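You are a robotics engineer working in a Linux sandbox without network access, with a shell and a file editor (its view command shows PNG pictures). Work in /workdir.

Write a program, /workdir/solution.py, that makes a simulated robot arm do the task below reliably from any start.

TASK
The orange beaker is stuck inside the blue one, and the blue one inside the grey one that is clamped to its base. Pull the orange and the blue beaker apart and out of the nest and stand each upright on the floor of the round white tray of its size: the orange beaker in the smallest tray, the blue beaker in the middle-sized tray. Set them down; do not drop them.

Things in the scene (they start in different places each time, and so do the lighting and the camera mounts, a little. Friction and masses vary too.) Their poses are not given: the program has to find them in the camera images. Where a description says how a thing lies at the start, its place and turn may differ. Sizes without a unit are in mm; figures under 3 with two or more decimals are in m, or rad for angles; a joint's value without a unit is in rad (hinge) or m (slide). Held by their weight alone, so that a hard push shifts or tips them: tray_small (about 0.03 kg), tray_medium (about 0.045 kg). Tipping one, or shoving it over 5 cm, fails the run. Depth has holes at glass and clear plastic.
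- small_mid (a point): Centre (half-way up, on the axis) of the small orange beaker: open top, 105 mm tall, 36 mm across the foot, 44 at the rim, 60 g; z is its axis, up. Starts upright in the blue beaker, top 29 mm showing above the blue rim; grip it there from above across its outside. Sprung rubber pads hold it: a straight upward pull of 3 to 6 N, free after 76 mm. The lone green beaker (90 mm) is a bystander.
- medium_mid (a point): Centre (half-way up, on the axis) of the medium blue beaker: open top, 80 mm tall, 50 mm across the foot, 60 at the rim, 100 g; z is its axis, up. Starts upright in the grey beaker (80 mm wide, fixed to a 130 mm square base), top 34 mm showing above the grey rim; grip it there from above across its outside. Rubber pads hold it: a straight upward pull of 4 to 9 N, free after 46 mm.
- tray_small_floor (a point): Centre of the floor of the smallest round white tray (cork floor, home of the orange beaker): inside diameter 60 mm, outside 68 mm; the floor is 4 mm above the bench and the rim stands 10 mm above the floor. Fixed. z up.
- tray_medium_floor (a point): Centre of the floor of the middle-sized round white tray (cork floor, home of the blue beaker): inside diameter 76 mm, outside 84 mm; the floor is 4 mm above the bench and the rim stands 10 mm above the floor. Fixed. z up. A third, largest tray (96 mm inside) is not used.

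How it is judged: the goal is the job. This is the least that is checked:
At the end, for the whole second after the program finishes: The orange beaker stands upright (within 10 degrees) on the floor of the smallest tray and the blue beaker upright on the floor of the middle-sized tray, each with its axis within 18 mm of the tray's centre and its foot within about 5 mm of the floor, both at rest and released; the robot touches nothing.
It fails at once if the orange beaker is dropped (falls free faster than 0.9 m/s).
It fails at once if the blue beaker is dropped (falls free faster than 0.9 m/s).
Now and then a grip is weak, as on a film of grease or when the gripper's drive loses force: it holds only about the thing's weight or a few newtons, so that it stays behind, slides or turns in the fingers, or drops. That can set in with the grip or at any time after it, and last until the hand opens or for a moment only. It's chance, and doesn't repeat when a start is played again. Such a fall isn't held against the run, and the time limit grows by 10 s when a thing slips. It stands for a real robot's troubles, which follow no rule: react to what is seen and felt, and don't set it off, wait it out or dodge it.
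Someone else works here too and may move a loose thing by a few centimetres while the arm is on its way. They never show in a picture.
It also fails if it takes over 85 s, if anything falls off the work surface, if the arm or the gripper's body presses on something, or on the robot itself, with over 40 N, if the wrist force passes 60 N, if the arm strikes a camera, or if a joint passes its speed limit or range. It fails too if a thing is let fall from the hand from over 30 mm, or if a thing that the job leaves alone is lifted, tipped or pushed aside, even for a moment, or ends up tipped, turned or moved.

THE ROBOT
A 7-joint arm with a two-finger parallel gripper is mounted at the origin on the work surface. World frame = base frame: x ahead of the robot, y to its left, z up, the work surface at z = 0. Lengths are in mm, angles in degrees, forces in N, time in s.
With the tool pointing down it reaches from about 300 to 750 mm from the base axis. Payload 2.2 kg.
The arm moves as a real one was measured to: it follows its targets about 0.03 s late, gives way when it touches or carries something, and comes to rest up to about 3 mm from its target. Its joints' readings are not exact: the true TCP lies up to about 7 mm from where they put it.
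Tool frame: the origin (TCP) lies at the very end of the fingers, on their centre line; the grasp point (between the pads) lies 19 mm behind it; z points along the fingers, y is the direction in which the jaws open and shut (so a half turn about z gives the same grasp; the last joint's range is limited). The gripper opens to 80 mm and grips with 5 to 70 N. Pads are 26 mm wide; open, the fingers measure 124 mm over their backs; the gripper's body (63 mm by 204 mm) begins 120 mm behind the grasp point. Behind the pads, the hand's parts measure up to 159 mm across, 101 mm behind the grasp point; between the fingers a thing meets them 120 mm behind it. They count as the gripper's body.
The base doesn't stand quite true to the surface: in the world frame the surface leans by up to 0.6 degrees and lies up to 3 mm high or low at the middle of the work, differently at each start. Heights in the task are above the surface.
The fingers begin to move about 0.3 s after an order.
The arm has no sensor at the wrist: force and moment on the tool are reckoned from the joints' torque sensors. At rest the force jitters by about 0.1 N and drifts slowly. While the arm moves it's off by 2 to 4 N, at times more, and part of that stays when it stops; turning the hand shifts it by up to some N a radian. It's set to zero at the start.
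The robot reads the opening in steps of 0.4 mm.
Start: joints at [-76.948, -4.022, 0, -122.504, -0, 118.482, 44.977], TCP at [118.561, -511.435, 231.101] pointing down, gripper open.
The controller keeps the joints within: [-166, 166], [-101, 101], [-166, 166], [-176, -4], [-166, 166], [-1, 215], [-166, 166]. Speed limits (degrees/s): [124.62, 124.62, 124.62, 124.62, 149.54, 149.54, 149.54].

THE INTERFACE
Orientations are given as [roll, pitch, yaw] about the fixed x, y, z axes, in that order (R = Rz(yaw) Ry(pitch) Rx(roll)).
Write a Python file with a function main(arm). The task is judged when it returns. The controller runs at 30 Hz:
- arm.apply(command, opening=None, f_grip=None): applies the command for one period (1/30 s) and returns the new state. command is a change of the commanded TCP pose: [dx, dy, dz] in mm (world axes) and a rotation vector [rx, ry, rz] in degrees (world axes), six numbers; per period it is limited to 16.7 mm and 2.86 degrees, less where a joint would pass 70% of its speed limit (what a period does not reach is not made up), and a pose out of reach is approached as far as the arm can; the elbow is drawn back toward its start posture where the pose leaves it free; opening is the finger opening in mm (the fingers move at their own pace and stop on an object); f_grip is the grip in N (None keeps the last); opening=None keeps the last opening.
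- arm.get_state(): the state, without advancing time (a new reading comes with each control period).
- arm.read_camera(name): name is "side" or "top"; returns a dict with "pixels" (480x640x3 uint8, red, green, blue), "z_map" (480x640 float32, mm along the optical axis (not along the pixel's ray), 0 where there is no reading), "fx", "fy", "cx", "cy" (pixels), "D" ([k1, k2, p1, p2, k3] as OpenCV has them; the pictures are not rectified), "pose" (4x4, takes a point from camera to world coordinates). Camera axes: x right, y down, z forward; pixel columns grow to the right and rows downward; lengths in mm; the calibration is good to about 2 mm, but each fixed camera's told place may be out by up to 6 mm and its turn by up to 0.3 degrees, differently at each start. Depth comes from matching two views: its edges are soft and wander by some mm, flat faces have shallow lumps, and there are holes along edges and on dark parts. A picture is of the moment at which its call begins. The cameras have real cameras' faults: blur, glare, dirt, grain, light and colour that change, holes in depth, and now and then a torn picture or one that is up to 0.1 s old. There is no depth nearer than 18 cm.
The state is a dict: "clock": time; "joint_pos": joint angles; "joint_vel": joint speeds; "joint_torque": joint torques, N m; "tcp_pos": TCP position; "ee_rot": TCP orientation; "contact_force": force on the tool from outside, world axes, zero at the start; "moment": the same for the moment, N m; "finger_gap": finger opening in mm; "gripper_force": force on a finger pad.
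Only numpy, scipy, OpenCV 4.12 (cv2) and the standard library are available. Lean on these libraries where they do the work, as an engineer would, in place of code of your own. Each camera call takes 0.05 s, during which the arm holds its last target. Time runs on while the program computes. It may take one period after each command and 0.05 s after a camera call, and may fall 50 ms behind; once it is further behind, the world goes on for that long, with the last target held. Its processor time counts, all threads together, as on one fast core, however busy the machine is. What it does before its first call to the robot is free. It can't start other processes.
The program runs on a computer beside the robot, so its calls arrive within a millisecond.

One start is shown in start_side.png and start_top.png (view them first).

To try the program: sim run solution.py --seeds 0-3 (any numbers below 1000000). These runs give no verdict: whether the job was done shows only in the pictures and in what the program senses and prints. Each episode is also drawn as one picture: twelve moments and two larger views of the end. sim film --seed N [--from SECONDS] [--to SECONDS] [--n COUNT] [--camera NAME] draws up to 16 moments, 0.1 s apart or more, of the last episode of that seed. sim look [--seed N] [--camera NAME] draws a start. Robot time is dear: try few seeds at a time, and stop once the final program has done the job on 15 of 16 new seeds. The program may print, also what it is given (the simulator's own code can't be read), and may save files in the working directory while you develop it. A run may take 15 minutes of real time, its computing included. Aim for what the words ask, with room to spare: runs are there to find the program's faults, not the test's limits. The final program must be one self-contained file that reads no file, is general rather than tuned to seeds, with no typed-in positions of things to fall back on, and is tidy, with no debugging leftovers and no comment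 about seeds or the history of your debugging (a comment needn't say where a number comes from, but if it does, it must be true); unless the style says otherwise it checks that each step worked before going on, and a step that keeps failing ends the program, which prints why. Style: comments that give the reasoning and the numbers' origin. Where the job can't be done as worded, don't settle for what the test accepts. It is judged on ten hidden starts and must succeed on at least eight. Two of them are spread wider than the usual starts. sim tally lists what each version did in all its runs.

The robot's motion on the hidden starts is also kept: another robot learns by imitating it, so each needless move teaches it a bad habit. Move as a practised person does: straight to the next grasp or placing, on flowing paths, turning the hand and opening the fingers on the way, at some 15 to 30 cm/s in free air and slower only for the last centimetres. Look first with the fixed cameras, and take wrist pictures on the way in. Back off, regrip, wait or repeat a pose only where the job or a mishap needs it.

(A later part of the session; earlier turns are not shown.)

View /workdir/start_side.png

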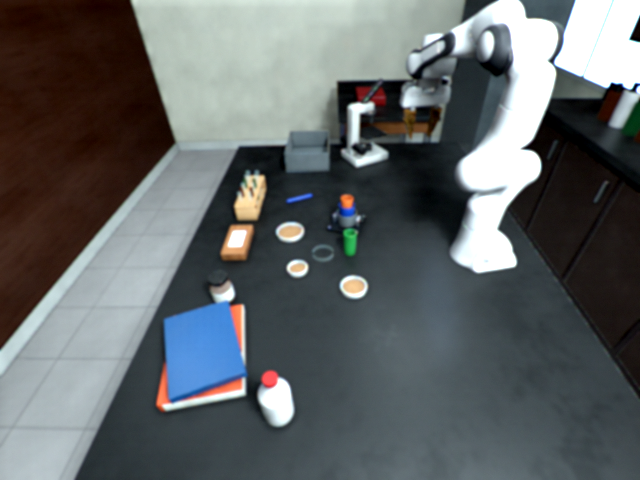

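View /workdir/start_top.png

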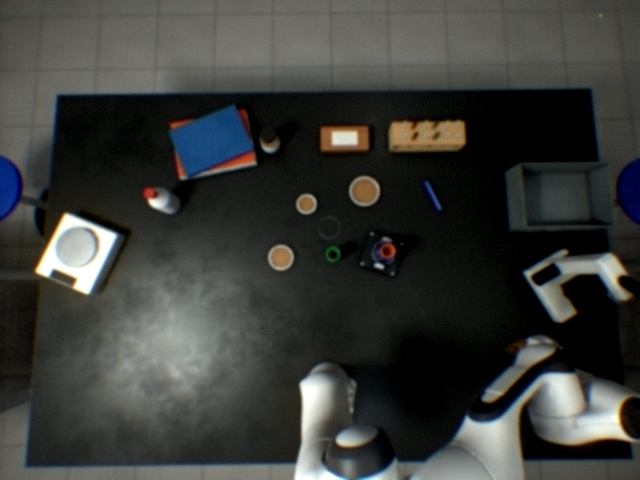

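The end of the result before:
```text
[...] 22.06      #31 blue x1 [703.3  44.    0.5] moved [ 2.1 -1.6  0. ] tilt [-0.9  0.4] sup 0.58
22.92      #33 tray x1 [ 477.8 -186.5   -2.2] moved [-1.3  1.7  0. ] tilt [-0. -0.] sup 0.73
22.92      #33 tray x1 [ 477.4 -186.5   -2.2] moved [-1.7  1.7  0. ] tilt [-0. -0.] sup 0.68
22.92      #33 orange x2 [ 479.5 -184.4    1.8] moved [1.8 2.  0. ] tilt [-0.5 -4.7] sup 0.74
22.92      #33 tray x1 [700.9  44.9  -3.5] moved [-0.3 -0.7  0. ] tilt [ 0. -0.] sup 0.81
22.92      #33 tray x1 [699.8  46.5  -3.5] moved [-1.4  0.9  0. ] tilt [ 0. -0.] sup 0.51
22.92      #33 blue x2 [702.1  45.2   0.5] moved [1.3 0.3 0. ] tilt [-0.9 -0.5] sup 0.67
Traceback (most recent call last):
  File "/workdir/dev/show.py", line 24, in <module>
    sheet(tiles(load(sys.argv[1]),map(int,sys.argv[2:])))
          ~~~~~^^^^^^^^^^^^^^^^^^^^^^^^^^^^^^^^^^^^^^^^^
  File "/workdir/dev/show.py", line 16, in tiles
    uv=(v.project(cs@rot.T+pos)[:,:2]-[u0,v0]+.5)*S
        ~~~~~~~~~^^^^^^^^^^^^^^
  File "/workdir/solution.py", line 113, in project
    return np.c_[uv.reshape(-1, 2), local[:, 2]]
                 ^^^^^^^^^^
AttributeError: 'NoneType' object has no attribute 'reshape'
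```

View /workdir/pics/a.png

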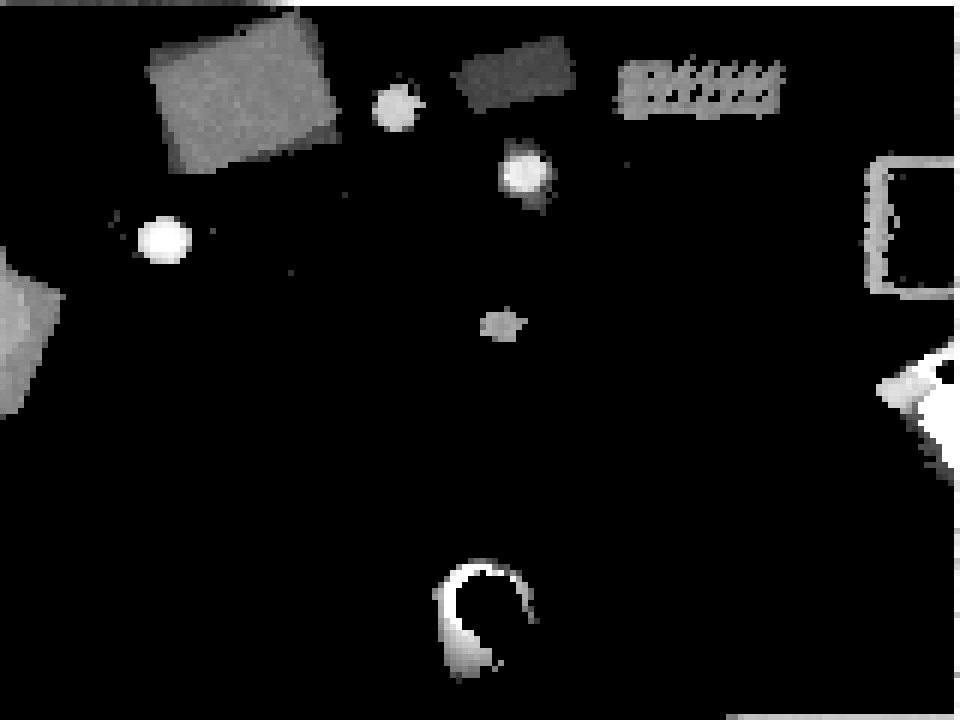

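```bash
cd /workdir; sed -i 's/if f\[2\]==FINGER_TINT else/if len(f[6])==20 else/; s/f\[6\]\[:20\],f\[6\]\[20:\]/f[6][:10],f[6][10:]/' dev/show.py; python3 - <<'E'
import sys;sys.path.insert(0,'dev')
from show import *
sheet(tiles(load('logs/r_1799225555971528598'),[2,4,6,7,8,9,17,21,22,27]),f='pics/a.png')
sheet(tiles(load('logs/r_1799225562566982575'),[6,7,13,14,17])+tiles(load('logs/r_1799225542349395445'),[6,7,13,17,27]),f='pics/b.png')
sheet([np.hstack([load(n)['pics'][i][2]['pixels'][...,::-1] for i in (1,3)]) for n in ('logs/r_1799225562566982575','logs/r_1799225542349395445')],1,'pics/c.png')
E
```

View /workdir/pics/a.png

View /workdir/pics/b.png

View /workdir/pics/c.png

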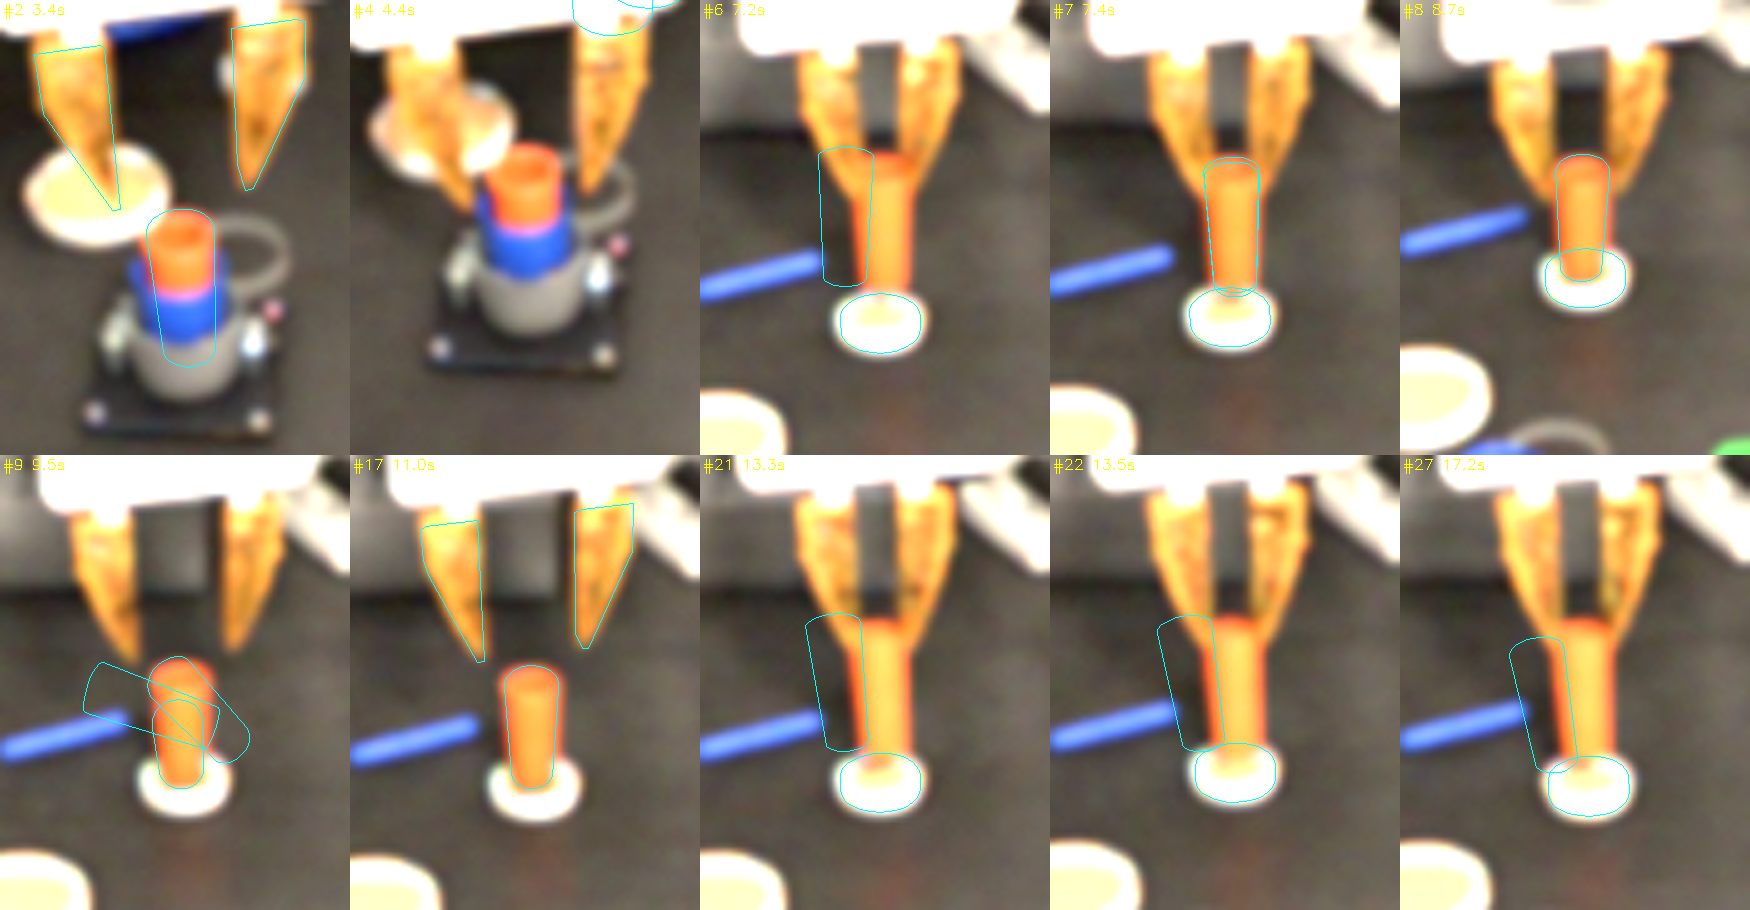

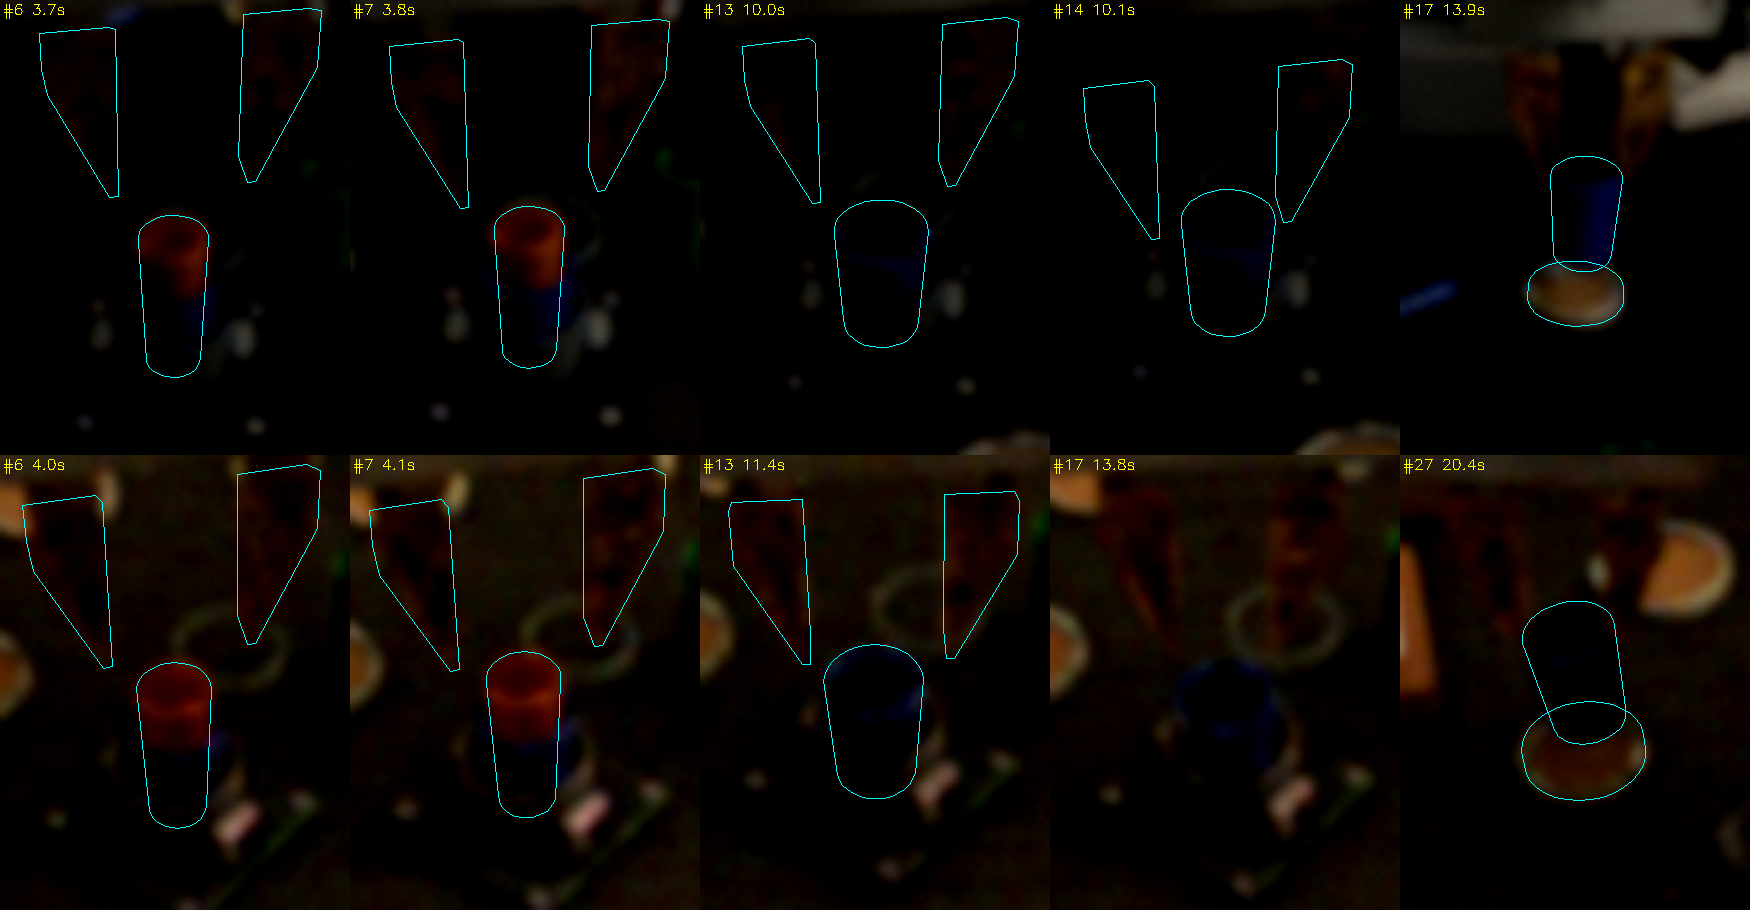

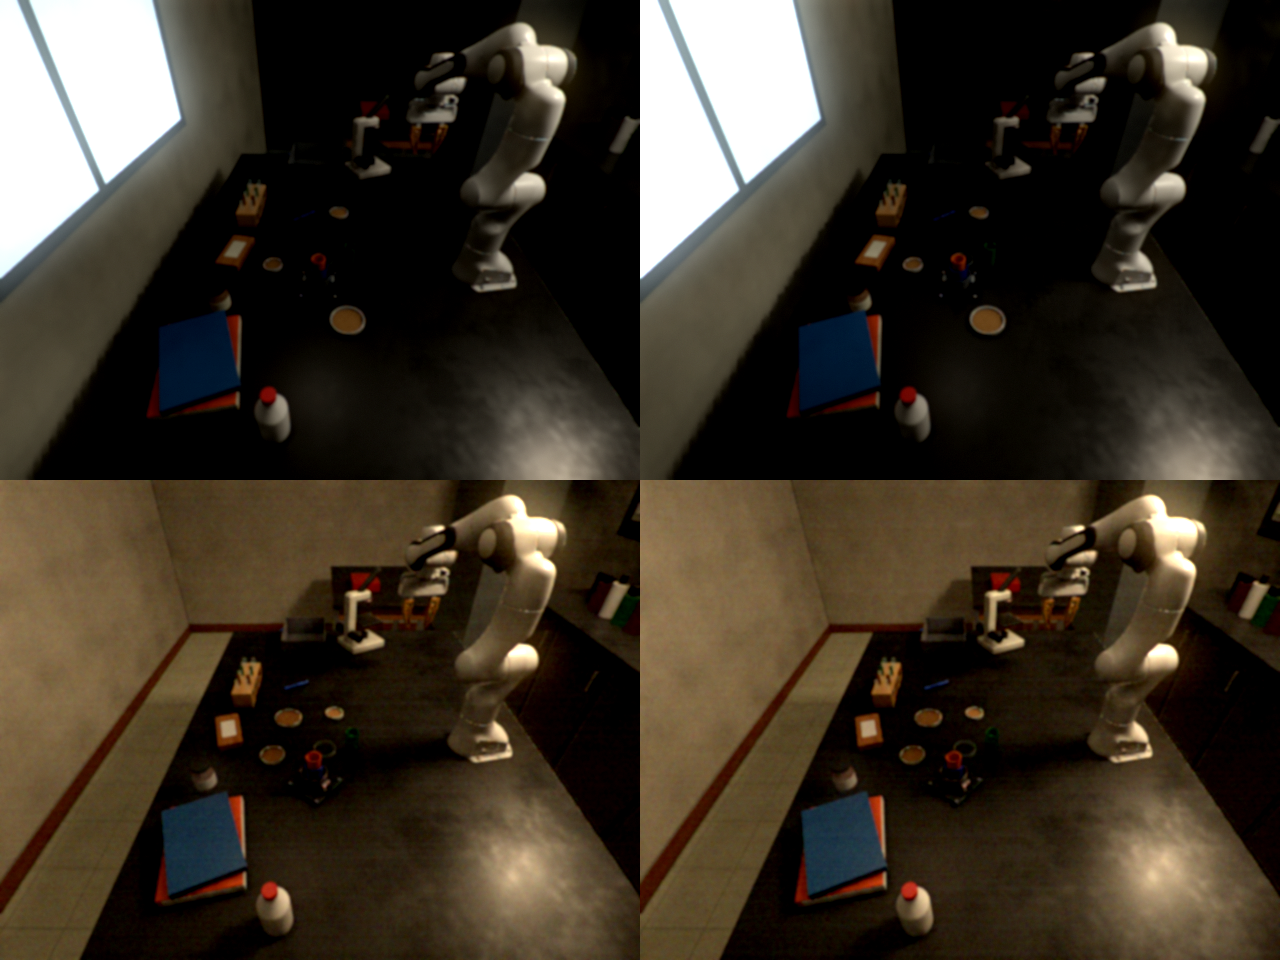

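```bash
cd /workdir; cat > dev/dz.py <<'E'
from show import *
def dt(L,idx,S=4,W=84):
  o=[];o2=[]
  for i in idx:
    n,st,shot=L['pics'][i];v=View(n,shot);c=v.project(np.array([st['tcp_pos']]))[0]
    H=140;u0,v0=np.clip((c[:2]-[W/2,H*.65]).astype(int),0,[640-W,480-H])
    z=cv2.applyColorMap(np.clip((v.depth-c[2]+200)*255/400,0,255).astype(np.uint8),cv2.COLORMAP_TURBO);z[v.depth==0]=0
    g=(255*(v.pixels[...,::-1]/255.)**.45).astype(np.uint8)
    cr=lambda a:cv2.resize(a[v0:v0+H,u0:u0+W],None,fx=S,fy=S,interpolation=0)
    o.append(np.vstack([cr(g),cr(z)]))
  return o
if __name__=='__main__':
  sheet(dt(load('logs/r_1799225562566982575'),[7,13,17])+dt(load('logs/r_1799225542349395445'),[7,27])+dt(load('logs/r_1799225555971528598'),[6]),6)
E
python3 dev/dz.py
```

View /workdir/pics/a.png

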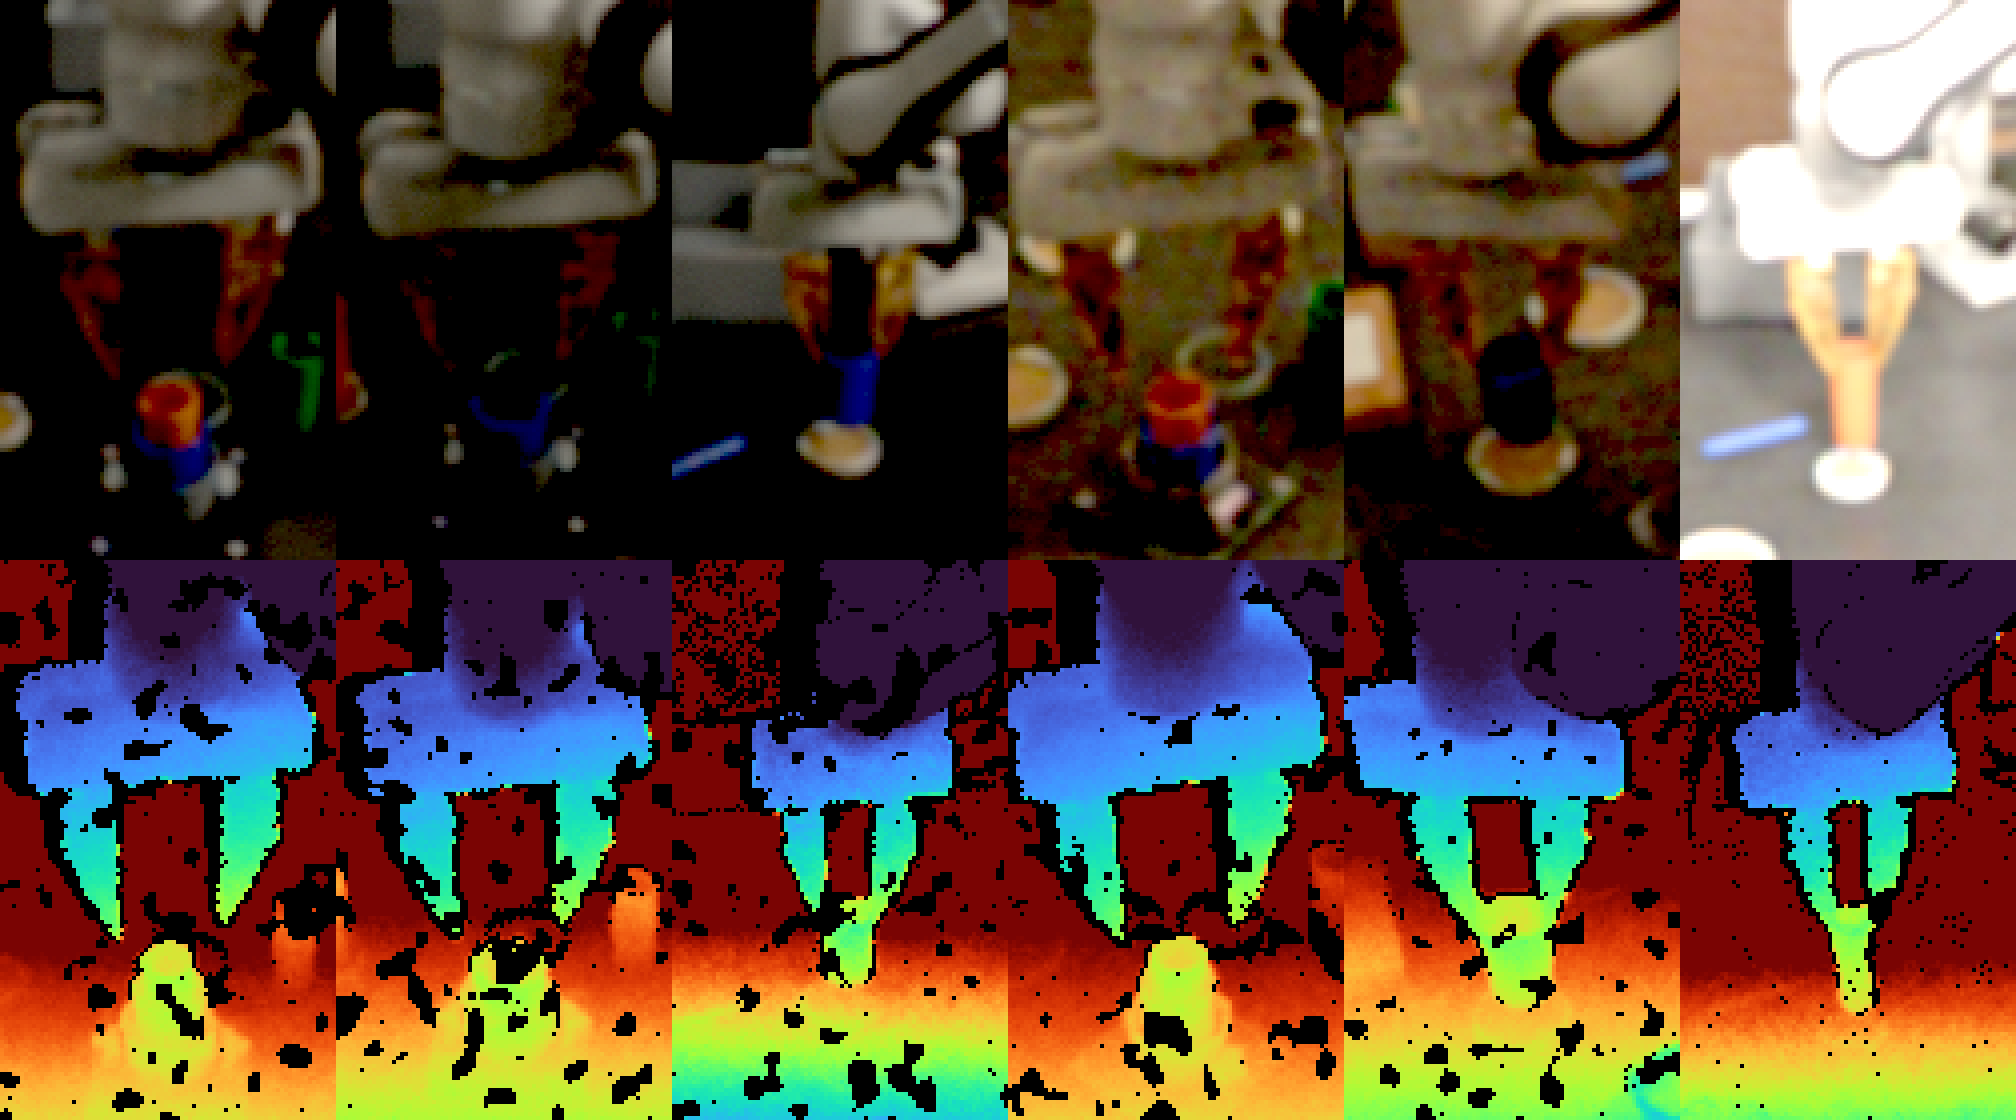

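```bash
cd /workdir; python3 dev/tr.py logs/r_1799225542349395445 12.7 13.3 2; python3 dev/tr.py logs/r_1799225542349395445 18.7 20.2 2
python3 - <<'E'
s=open('/workdir/solution.py').read()
a=s.index('def finger_shapes(');b=s.index('# ---------------------------------------------------------------- the scene')
new='''def hand_shapes(gap, front):
    """Two wedges and the gripper's body, in the tool frame; `front` is the sign of x to the camera.

    The fingers' width, root and top follow from the stated sizes; tip, knee and the lower part of
    the rounded body were fitted to pictures. The body hides the fingers' rear top corners.
    """
    fingers = [Solid(np.array([(13 * x, side * (gap / 2 + y), z)
                               for x, top in ((front, -120), (-front, -105))
                               for y, z in ((0, 0), (5, 0), (39.5, -80), (39.5, top), (0, top))]))
               for side in (-1, 1)]
    body = np.array([(x, y, z) for x in (-BODY[0], BODY[0]) for y in BODY[1] for z in (BODY[2], -200)], float)
    return [*fingers, Solid(body, low=-180)]
BODY=[18,(-100,100),-142];CW=[1,1]


def outline_of(shapes, view, pos, rot):
    return [np.vstack(part) for part in zip(*(s.outline(view, pos, rot) for s in shapes))]


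def tint_fall(image, at, normals):
    return sample(image, at - normals) - sample(image, at + normals)


def depth_zones(view, at, depth):
    """Which pixels read about a silhouette's depth, and which read something that hides it.

    A shape's own front is at most about 40 mm nearer than its silhouette.
    """
    read = sample(view.depth, at, cv2.INTER_NEAREST)
    hidden = (read > 0) & (read < depth - 45)
    return (read > 0) & (read < depth + 30), hidden


def best_shift(view, image, shapes, pos, rot, reach, flat):
    """The move across the line of sight, up to `reach`, that lays the outline on most edges."""
    points, normals = outline_of(shapes, view, pos, rot)
    uvz = view.project(points @ rot.T + pos)
    mm_per_px = uvz[:, 2].mean() / view.K[0, 0]
    n = int(reach / mm_per_px) + 1
    shifts = np.mgrid[-n:n + 1, -n:n + 1].reshape(2, -1).T
    at = uvz[:, :2] + shifts[:, None]
    # tanh keeps a few strong edges from outvoting a whole faint outline.
    score = CW[0]*np.tanh(tint_fall(image, at, normals) / 40)
    inside, hidden = depth_zones(view, at - 1.5 * normals, uvz[:, 2] - reach * flat)
    if not flat:
        score += CW[1]*(1.0 * inside - depth_zones(view, at + 1.5 * normals, uvz[:, 2])[0])
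    return view.rot[:, :2] @ shifts[(score * ~hidden).sum(axis=1).argmax()] * mm_per_px


def projection_with_slopes(view, points, pos, rot):
    """Projected body points and their derivatives by the body's shift and turn."""
    arms = points @ rot.T
    uvz = view.project(arms + pos)
    by_shift = np.stack([view.project(arms + pos + e) - uvz for e in np.eye(3)], axis=2)
    return uvz, np.concatenate([by_shift, np.cross(arms[:, None], by_shift)], axis=2)


def find_edges(view, image, uvz, normals, span):
    """Look `span` px each side of an outline for its edge in colour (row 0) and in depth (row 1).

    Colour is sharper, but fails in shadow and glare, where depth still works. Returns how far out
    each edge lies, the trust in it (0 to 1) and which points are hidden.
    """
    steps = np.arange(-span, span + 0.1, 0.25)
    at = uvz[:, :2] + steps[:, None, None] * normals
    fall = tint_fall(image, at, normals)
    near, hidden = depth_zones(view, at, uvz[:, 2])
    hidden = hidden[len(steps) // 2 - 6]
    peaks = np.array([fall.argmax(axis=0), np.cumsum(near - 0.5, axis=0).argmax(axis=0)])
    strength = fall.max(axis=0)
    # Below 6 grey levels is grain; an edge far fainter than the rest belongs to something else.
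    trust = np.array([np.minimum(1, strength / 25) * (strength > max(6, np.percentile(strength, 80) / 4)),
                      near[0] & ~near[-1]])
    return steps[peaks], trust * (peaks > 0) * (peaks < len(steps) - 1) * ~hidden, hidden


def fit(views, tint, shapes, pos, rot=UPRIGHT, slack=15, tilt=0, reach=0, flat=False):
    """Refine a pose by Gauss-Newton on colour edges, depth edges and the depth of the surface.

    `slack` (mm, in all or per axis) and `tilt` (degrees) say how far off the guess may be, `reach`
    how far to search in the first view beforehand. A `flat` thing lies on the bench and is too low
    to show in depth. Blur fattens a thing and depth holes thin it: those are two more unknowns.
    The support is the share of the unhidden outline that lies on edges.
    """
    images = [view.tinted(tint) for view in views]
    guess = pos = np.array(pos, float)
    spread = np.r_[slack * np.array([1, 1, not flat]), np.radians([tilt] * 3), 0.5, 0.5]
    prior = 1 / np.maximum(spread, 1e-4)
    if reach:
        shift = best_shift(views[0], images[0], shapes, pos, rot, reach, flat)
        sight = pos - views[0].origin
        pos = pos + (shift - sight * shift[2] / sight[2] if spread[2] == 0 else shift)
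    spin, fat = np.zeros(3), np.zeros(2)
    for span in (3.5, 2.5, 2, 2):
        turned = turn(spin) @ rot
        rows, errors = [np.diag(prior)], [prior * np.r_[guess - pos, -spin, -fat]]
        matched = visible = 0
        for view, image in zip(views, images):
            points, normals = outline_of(shapes, view, pos, turned)
            if len(points) < 8:
                continue
            uvz, slopes = projection_with_slopes(view, points, pos, turned)
            outward = np.einsum("ni,nij->nj", normals, slopes[:, :2])
            found, trust, hidden = find_edges(view, image, uvz, normals, span)
            found -= fat[:, None]
            trust[1] *= not flat
            trust *= np.array(CW)[:, None]
            for kind, noise in enumerate((0.7, 1.0)):       # px
                weight = trust[kind] / noise / np.hypot(1, found[kind] / (0.3 * span))
                rows.append(weight[:, None] * np.c_[outward, np.eye(2)[[kind] * len(points)]])
                errors.append(weight * found[kind])
            matched += ((trust > 0) * np.exp(-found ** 2)).max(axis=0).sum()
            visible += np.sum(~hidden)
            if flat:
                continue
            parts = zip(*(s.surface(view, pos, turned) for s in shapes))
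            points, read = (np.concatenate(part) for part in parts)
            if len(read) > 10:
                uvz, slopes = projection_with_slopes(view, points, pos, turned)
                error = read - uvz[:, 2]
                near = abs(error) < 30
                if near.sum() > 10:
                    # Depth noise is about 3 mm, but neighbours share it, so each counts as 8 mm.
                    weight = near / 8 / (1 + ((error - np.median(error[near])) / 6) ** 2)
                    rows.append(weight[:, None] * np.c_[slopes[:, 2], np.zeros((len(error), 2))])
                    errors.append(weight * error)
        step = np.linalg.lstsq(np.vstack(rows), np.concatenate(errors), rcond=None)[0]
        pos, spin, fat = pos + step[:3], spin + step[3:6], fat + step[6:]
    # A stump of outline under 20 points long proves nothing, however well it matches.
    return Fit(pos, turn(spin) @ rot, matched / max(visible, 20))


'''
s=s[:a]+new+s[b:]
s=s.replace('finger_shapes','hand_shapes').replace('on_bench=True','flat=True').replace("ORANGE_TINT, BLUE_TINT = (1, -1, 0), (-1, 0, 1)","ORANGE_TINT, BLUE_TINT = (1, -0.35, -0.65), (-1, 0, 1)")
open('/workdir/solution.py','w').write(s)
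E
cat > dev/t5.py <<'E'
import sys,glob,pickle,time;sys.path.insert(0,'.');sys.path.insert(0,'dev')
import solution as S
from solution import *
from rep import load
cv2.setNumThreads(1);np.set_printoptions(precision=1,suppress=True,linewidth=220)
F=[]
for n in sorted(glob.glob('logs/*.pkl')):
    L=load(n[:-4])
    for k,t,ti,nv,p,r,_ in L['fits']:
        if ti==FINGER_TINT: F.append((n[-8:-4],L['pics'][k-1][1],L['pics'][k-1][2],p,None))
for f in sorted(glob.glob('data/t_*')):
    log,pics=pickle.load(open(f,'rb'));w=Bench(View('side',pics[0][2]));s=pics[5][1]
    for n,st,c in pics[2:]: F.append((f[-8:-4],st,c,st['tcp_pos']+[0,-5,-2],-w.height(s['tcp_pos'])))
def run(cw,body=True):
    S.CW[:]=cw;o=[]
    for n,st,c,p,z in F:
        R=Rotation.from_euler('xyz',st['ee_rot'],degrees=True).as_matrix()
        r=fit([View('side',c)],FINGER_TINT,hand_shapes(st['finger_gap'],-1)[:3 if body else 2],p,R,reach=20);o.append(np.r_[(r.pos-st['tcp_pos']),r.support*10,(r.pos-st['tcp_pos'])@R])
    return np.array(o)
if __name__=='__main__':
  a=run([1,0],False);b=run([0,1],False);c=run([0,1]);t=time.process_time();d=run([1,1]);print((time.process_time()-t)/len(F))
  for f,*x in zip(F,a,b,c,d):print(f[0],*[y[:4] for y in x],f[4])
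  g=a[:,3]>6.5
  for x in (b,c,d):print((x-a)[g,4:].mean(0),(x-a)[g,4:].std(0))
E
OMP_NUM_THREADS=1 python3 dev/t5.py
```

```text
12.72 [0. 0. 0.] [551.3 178.7  69.2] [179.9  -0.1 -86.8] [-0.4  1.   0.5] 35 55.7 35.0
12.78 [0. 0. 0.] [551.3 178.6  69.1] [179.9  -0.2 -86.8] [-0.3  1.1  2.3] 35 55.7 35.0
12.85 [0.  0.  3.5] [551.3 178.6  69.1] [179.9  -0.2 -86.8] [-0.3  1.1  2.1] 35 55.7 35.0
12.92 [ 0.   0.  18.6] [551.3 178.6  69.1] [179.9  -0.2 -86.9] [0.1 1.4 0.6] 35 57.3 5.7
12.98 [ 0.   0.  47.6] [551.6 178.7  69.8] [-180.    -0.2  -86.9] [-0.2  0.9  0.1] 35 57.3 4.1
13.05 [ 0.   0.  84.4] [551.7 178.8  72.2] [-179.9   -0.2  -87. ] [-1.6  2.1 -1.7] 35 57.3 4.0
13.12 [  0.    0.  118.4] [551.8 178.8  77.9] [-179.9   -0.2  -87. ] [-0.8  1.8 -2.5] 35 57.3 4.0
13.18 [  0.    0.  140.8] [551.8 178.8  87.1] [-179.8   -0.2  -87. ] [-0.6  1.4 -1.3] 35 57.3 4.0
13.25 [  0.    0.  149.3] [551.8 178.7  98.5] [-179.8   -0.2  -87. ] [ 1.4  1.  -1.3] 35 49.0 0.0
18.71 [ 0.   0.  -1.4] [552.5 177.3  68.6] [179.9   0.  -91.8] [0.4 0.9 0.4] 35 60.9 0.0
18.77 [0. 0. 0.] [552.2 177.2  68.5] [179.9  -0.  -91.8] [-2.2  0.8  4.1] 35 54.5 35.4
18.84 [0. 0. 0.] [552.2 177.3  68.5] [179.9  -0.  -91.8] [-1.8  1.3  2.6] 35 54.5 34.9
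18.91 [0.  0.  3.5] [552.2 177.3  68.5] [179.9  -0.  -91.8] [-1.6  1.   2.8] 35 54.5 34.9
18.98 [ 0.   0.  18.6] [552.2 177.2  68.5] [179.9  -0.1 -91.8] [-0.4  1.4  0.6] 35 56.1 12.2
19.04 [ 0.   0.  47.6] [552.4 177.2  69. ] [180.   -0.1 -91.8] [-1.3  0.7 -0.5] 35 56.1 9.7
19.11 [ 0.   0.  84.4] [552.4 177.1  71.1] [-180.    -0.1  -91.8] [-1.2  0.8 -3.7] 35 56.1 9.5
19.18 [  0.    0.  118.4] [552.5 176.9  76.8] [-179.9   -0.1  -91.8] [ 0.1  3.3 -4.2] 35 56.1 9.5
19.24 [  0.    0.  140.8] [552.3 176.8  85.7] [-179.9   -0.1  -91.9] [-0.2  2.8 -6.5] 35 53.7 34.9
19.31 [  0.    0.  149.3] [551.9 177.   95.6] [-179.9   -0.1  -91.9] [ 0.   1.8 -5.9] 35 53.7 34.9
19.38 [  0.8  -0.7 149.4] [551.9 177.  106. ] [-179.9   -0.2  -91.9] [-0.8  1.4 -2.9] 35 53.7 34.9
19.44 [ 10.9  -9.6 141.9] [552.8 177.1 117.4] [-179.8   -0.1  -92. ] [-0.6  2.6 -2.7] 35 53.7 34.9
19.51 [ 39.1 -34.4 120.8] [554.3 176.3 128.2] [-179.6   -0.1  -91.9] [ 0.4  3.4 -1.5] 35 53.7 34.9
19.57 [ 83.6 -73.7  87.5] [557.1 173.5 136.7] [-179.6   -0.2  -92. ] [-0.3  4.2 -2.6] 35 53.7 34.9
19.64 [ 133.3 -117.5   50.4] [562.2 168.1 142.1] [-179.6   -0.2  -92. ] [-0.7  4.4 -1.1] 35 53.7 34.9
19.71 [ 173.8 -153.2   20. ] [571.1 159.2 144.8] [-179.6   -0.3  -92. ] [-1.4  3.7 -1. ] 35 53.7 34.9
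19.77 [ 195.9 -172.8    1. ] [583.7 147.2 144.9] [-179.5   -0.3  -92. ] [-1.5  3.6 -0.6] 35 53.7 34.9
19.84 [ 200.7 -177.   -13.1] [598.2 133.7 143.3] [-179.5   -0.3  -92.1] [ 0.6  1.3 -1.1] 35 53.7 34.9
19.91 [ 198.4 -175.   -31.3] [612.6 120.8 140.9] [-179.6   -0.3  -92.1] [ 0.2  1.8 -2.3] 35 53.7 34.9
19.98 [ 195.3 -172.2  -54.1] [625.8 109.4 138.3] [-179.6   -0.3  -92.1] [ 2.2  1.  -2.2] 35 53.7 34.9
20.04 [ 192.4 -169.6  -75.2] [638.2  98.8 134.9] [-179.6   -0.3  -92. ] [ 0.3  1.3 -1.6] 35 53.7 34.9
20.11 [ 190.  -167.5  -88.7] [650.4  88.3 130. ] [-179.6   -0.3  -92. ] [ 0.9  3.6 -0.8] 35 53.7 34.9
20.18 [ 181.9 -160.3  -91.6] [662.7  77.2 123.5] [-179.7   -0.3  -92. ] [ 0.4  3.  -1.5] 35 53.7 34.9
0.01584741081818181
0908 [ 1.6 -4.5  6.3  7.4] [ 3.  -3.9  8.2  6. ] [ 2.4 -1.7  6.2  5.3] [ 1.5 -2.   7.6  7.2] None
0908 [ 1.7 -3.6  6.3  7.5] [ 2.8 -3.6 10.2  5.9] [ 2.4 -2.   6.9  5. ] [ 1.7 -2.1  7.2  7.2] None
0908 [ 1.9 -3.6  6.6  7.7] [ 3.1 -3.2 10.   6.4] [ 2.8 -2.3  7.1  5.9] [ 2.  -2.5  7.3  7.5] None
0908 [ 1.9 -3.5  6.2  7.9] [ 2.8 -3.  10.5  6.1] [ 2.6 -1.8  7.7  5.6] [ 2.  -2.   7.3  7.6] None
2990 [ 9.5 -0.2 -0.7  7.2] [ 9.8 -0.   4.9  6.2] [9.4 1.2 1.8 5.7] [9.1 1.2 1.4 7.2] None
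2990 [ 9.5 -1.  -0.7  7.7] [ 9.4 -0.8  6.4  5.8] [9.1 0.8 1.7 5.2] [9.1 0.7 1.2 7.2] None
2990 [ 9.5 -0.3 -0.2  7.9] [9.9 0.2 1.9 5.5] [9.6 1.5 0.9 5.3] [9.2 1.4 1.  7.3] None
2990 [9.6 0.1 0.7 7.4] [ 9.2 -0.   4.3  5.2] [9.5 1.1 1.3 5.1] [9.3 1.1 0.9 7. ] None
5366 [  0.2 -14.2  -3.3   5.8] [  2.4 -13.4  -0.7   5.8] [  1.9 -11.2  -2.3   5. ] [  0.4 -11.4  -2.4   6.7] None
5366 [ -0.1 -14.4  -2.6   5.9] [  1.8 -13.5   5.3   5.3] [  1.5 -11.   -0.8   4.9] [  0.3 -11.4  -1.2   6.9] None
5366 [ -0.2 -12.5  -1.2   6.8] [  1.9 -11.3   3.7   6. ] [  1.8 -11.   -1.3   5.3] [  0.2 -11.4  -0.9   7.1] None
5366 [  0.2 -13.1  -1.8   7.3] [  1.7 -12.3  -0.2   5.7] [  1.4 -10.8  -2.1   5.5] [  0.4 -11.3  -1.2   7.3] None
5445 [ 2.8 -7.7 -4.5  3.3] [ 4.7 -7.1  2.1  6. ] [ 4.  -6.2 -1.1  5.2] [ 3.9 -6.3 -1.6  6.5] None
5445 [ 3.1 -8.  -5.4  3.4] [ 4.1 -7.2  0.8  5.3] [ 4.1 -6.5 -2.   5. ] [ 3.7 -6.4 -3.2  6.6] None
5445 [ 1.5 -7.  -6.2  4.6] [ 4.  -7.   0.6  4.8] [ 3.6 -5.7 -0.8  4.4] [ 3.  -5.7 -1.5  5.9] None
5445 [ 2.  -6.8 -4.6  6. ] [ 4.  -6.7  1.5  5.7] [ 3.8 -5.7 -0.3  5. ] [ 2.7 -5.8 -1.3  6.7] None
5445 [ 2.2 -6.4 -4.1  4.5] [ 3.1 -6.5  1.1  5.7] [ 3.  -5.8 -0.9  5.4] [ 3.1 -5.7 -1.7  7. ] None
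5445 [ 2.1 -6.  -3.8  4.5] [ 3.  -6.1  0.7  5.2] [ 2.9 -5.7 -0.1  5.1] [ 2.8 -5.7 -0.2  6.3] None
8598 [ 0.8 -3.9  0.   7.4] [ 2.7 -3.1  5.5  5.5] [ 2.6 -1.6  3.8  5.2] [ 0.8 -1.7  3.8  6.5] None
8598 [ 0.5 -4.4  0.3  6.6] [ 3.  -2.7  6.8  5.7] [ 2.9 -1.9  3.   5.3] [ 1.3 -2.1  1.2  6.5] None
8598 [-1.  -2.9 -1.   8.1] [ 1.  -1.9 10.7  6.2] [0.9 0.6 3.6 5.5] [-0.6  0.1  2.1  7.1] None
8598 [-1.2 -3.9 -2.1  8.2] [ 1.7 -1.9 12.5  5.9] [ 1.5 -0.8  5.4  5.4] [-0.8 -1.   1.4  7.2] None
2575 [-0.4 -1.3 11.   3.1] [ 1.5 -0.9  6.6  5.1] [1.  0.5 5.5 4.6] [0.9 0.5 6.2 5.5] None
2575 [-0.7 -0.9  3.2  4.4] [ 1.5 -0.5  8.   6. ] [1.4 0.6 6.5 5.6] [0.7 0.6 5.5 6.9] None
2575 [ 0.7 -1.   8.   2.1] [ 1.5 -0.6 10.8  4.5] [1.3 1.4 6.4 4.3] [1.4 1.2 5.7 5.8] None
2575 [  9.5  -0.4 -21.7   0.6] [ 2.1 -1.   7.   5.5] [2.  0.9 4.9 5.2] [1.8 1.  4.9 5.6] None
6178 [ -5.1 -12.4   0.1   6.1] [ -2.8 -12.5   4.8   5.6] [-2.  -7.2 -1.1  5.4] [-3.2 -7.5  0.3  6.5] -2.5049459495291977
6178 [ -4.6 -10.8  -1.4   7.8] [ -3.1 -10.3   1.2   4.9] [-2.9 -8.9 -0.7  4.9] [-4.2 -9.  -0.3  7.5] -2.5049459495291977
6178 [ -4.  -10.3  -0.5   7.9] [-3.6 -9.9  3.8  5.1] [-3.3 -9.5  1.2  5.2] [-3.7 -9.2  0.7  7.6] -2.5049459495291977
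6178 [ -4.  -10.3  -1.    7.5] [-3.2 -8.1  9.1  4.5] [-3.1 -9.1  2.4  4.4] [-3.6 -9.   0.9  7.2] -2.5049459495291977
6178 [ -0.3 -10.7  -1.7   8.1] [  1.9 -10.7   2.8   6.7] [ 1.7 -8.3 -1.9  5.3] [ 0.2 -8.5 -0.5  7. ] -2.5049459495291977
6178 [ -0.2 -11.5  -1.7   8.2] [  1.7 -11.3  -0.6   6.1] [ 1.5 -9.1 -2.5  5.8] [ 0.4 -9.2 -0.6  7.3] -2.5049459495291977
8534 [-5.  -9.  -4.5  7.8] [-0.6 -7.5  5.2  5.7] [-0.8 -3.9 -3.4  5. ] [-3.6 -4.1 -1.9  7.1] -2.6824209713951843
8534 [-4.5 -7.4 -3.2  8.3] [-1.8 -7.4  6.   5.4] [-1.8 -5.5 -1.4  5.6] [-3.9 -5.5 -1.8  7.9] -2.6824209713951843
8534 [-4.1 -4.9 -2.5  8.4] [-2.6 -4.1  0.6  4.8] [-2.3 -3.4 -1.4  5.5] [-3.7 -3.4 -1.2  7.9] -2.6824209713951843
8534 [-4.7 -7.8 -4.1  8.4] [-3.2 -7.2  2.8  4.3] [-2.8 -4.5 -2.6  4.6] [-4.1 -4.8 -2.7  7.7] -2.6824209713951843
8534 [ 0.1 -6.9 -2.8  8.3] [ 1.  -6.6  0.4  5.7] [ 0.8 -4.9 -1.8  5.3] [ 0.1 -5.  -1.9  7.5] -2.6824209713951843
8534 [-0.  -7.1 -3.3  8.3] [ 0.9 -6.9  1.5  6.2] [ 0.7 -5.2 -2.4  5.3] [-0.  -5.3 -2.7  7.8] -2.6824209713951843
4467 [ 6.3  2.3 -0.9  8.2] [8.5 2.8 4.3 5.5] [ 8.4  3.4 -1.7  5.4] [ 7.   3.3 -0.7  7.2] -1.1494787399071589
4467 [ 7.2  2.2 -1.4  8.7] [ 9.3  2.3 -0.2  5.7] [ 9.4  3.4 -1.4  5.6] [ 7.8  3.6 -1.   7.6] -1.1494787399071589
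4467 [8.2 3.6 0.7 8.7] [8.  3.1 3.1 5.4] [ 8.6  3.8 -1.2  5.4] [ 8.4  4.2 -0.   7.7] -1.1494787399071589
4467 [ 8.2  1.7 -0.8  8.7] [8.6 2.  6.3 4.4] [10.1  4.6  0.1  4.8] [8.9 4.5 1.4 7.6] -1.1494787399071589
4467 [ 9.1  0.5 -1.6  7.1] [10.2  0.9  5.3  6.3] [10.1  1.4  1.5  5.4] [9.3 1.6 0.2 6.9] -1.1494787399071589
4467 [ 8.8 -0.6 -2.5  7.1] [10.3 -0.5  3.9  6. ] [10.   1.  -0.1  5.3] [ 9.1  1.3 -0.6  7.1] -1.1494787399071589
[-0.4 -1.5 -5.3] [0.5 1.  3.1]
[-1.8 -1.6 -1.4] [0.9 1.  1.8]
[-1.9 -0.5 -1.4] [0.8 0.4 1. ]
```

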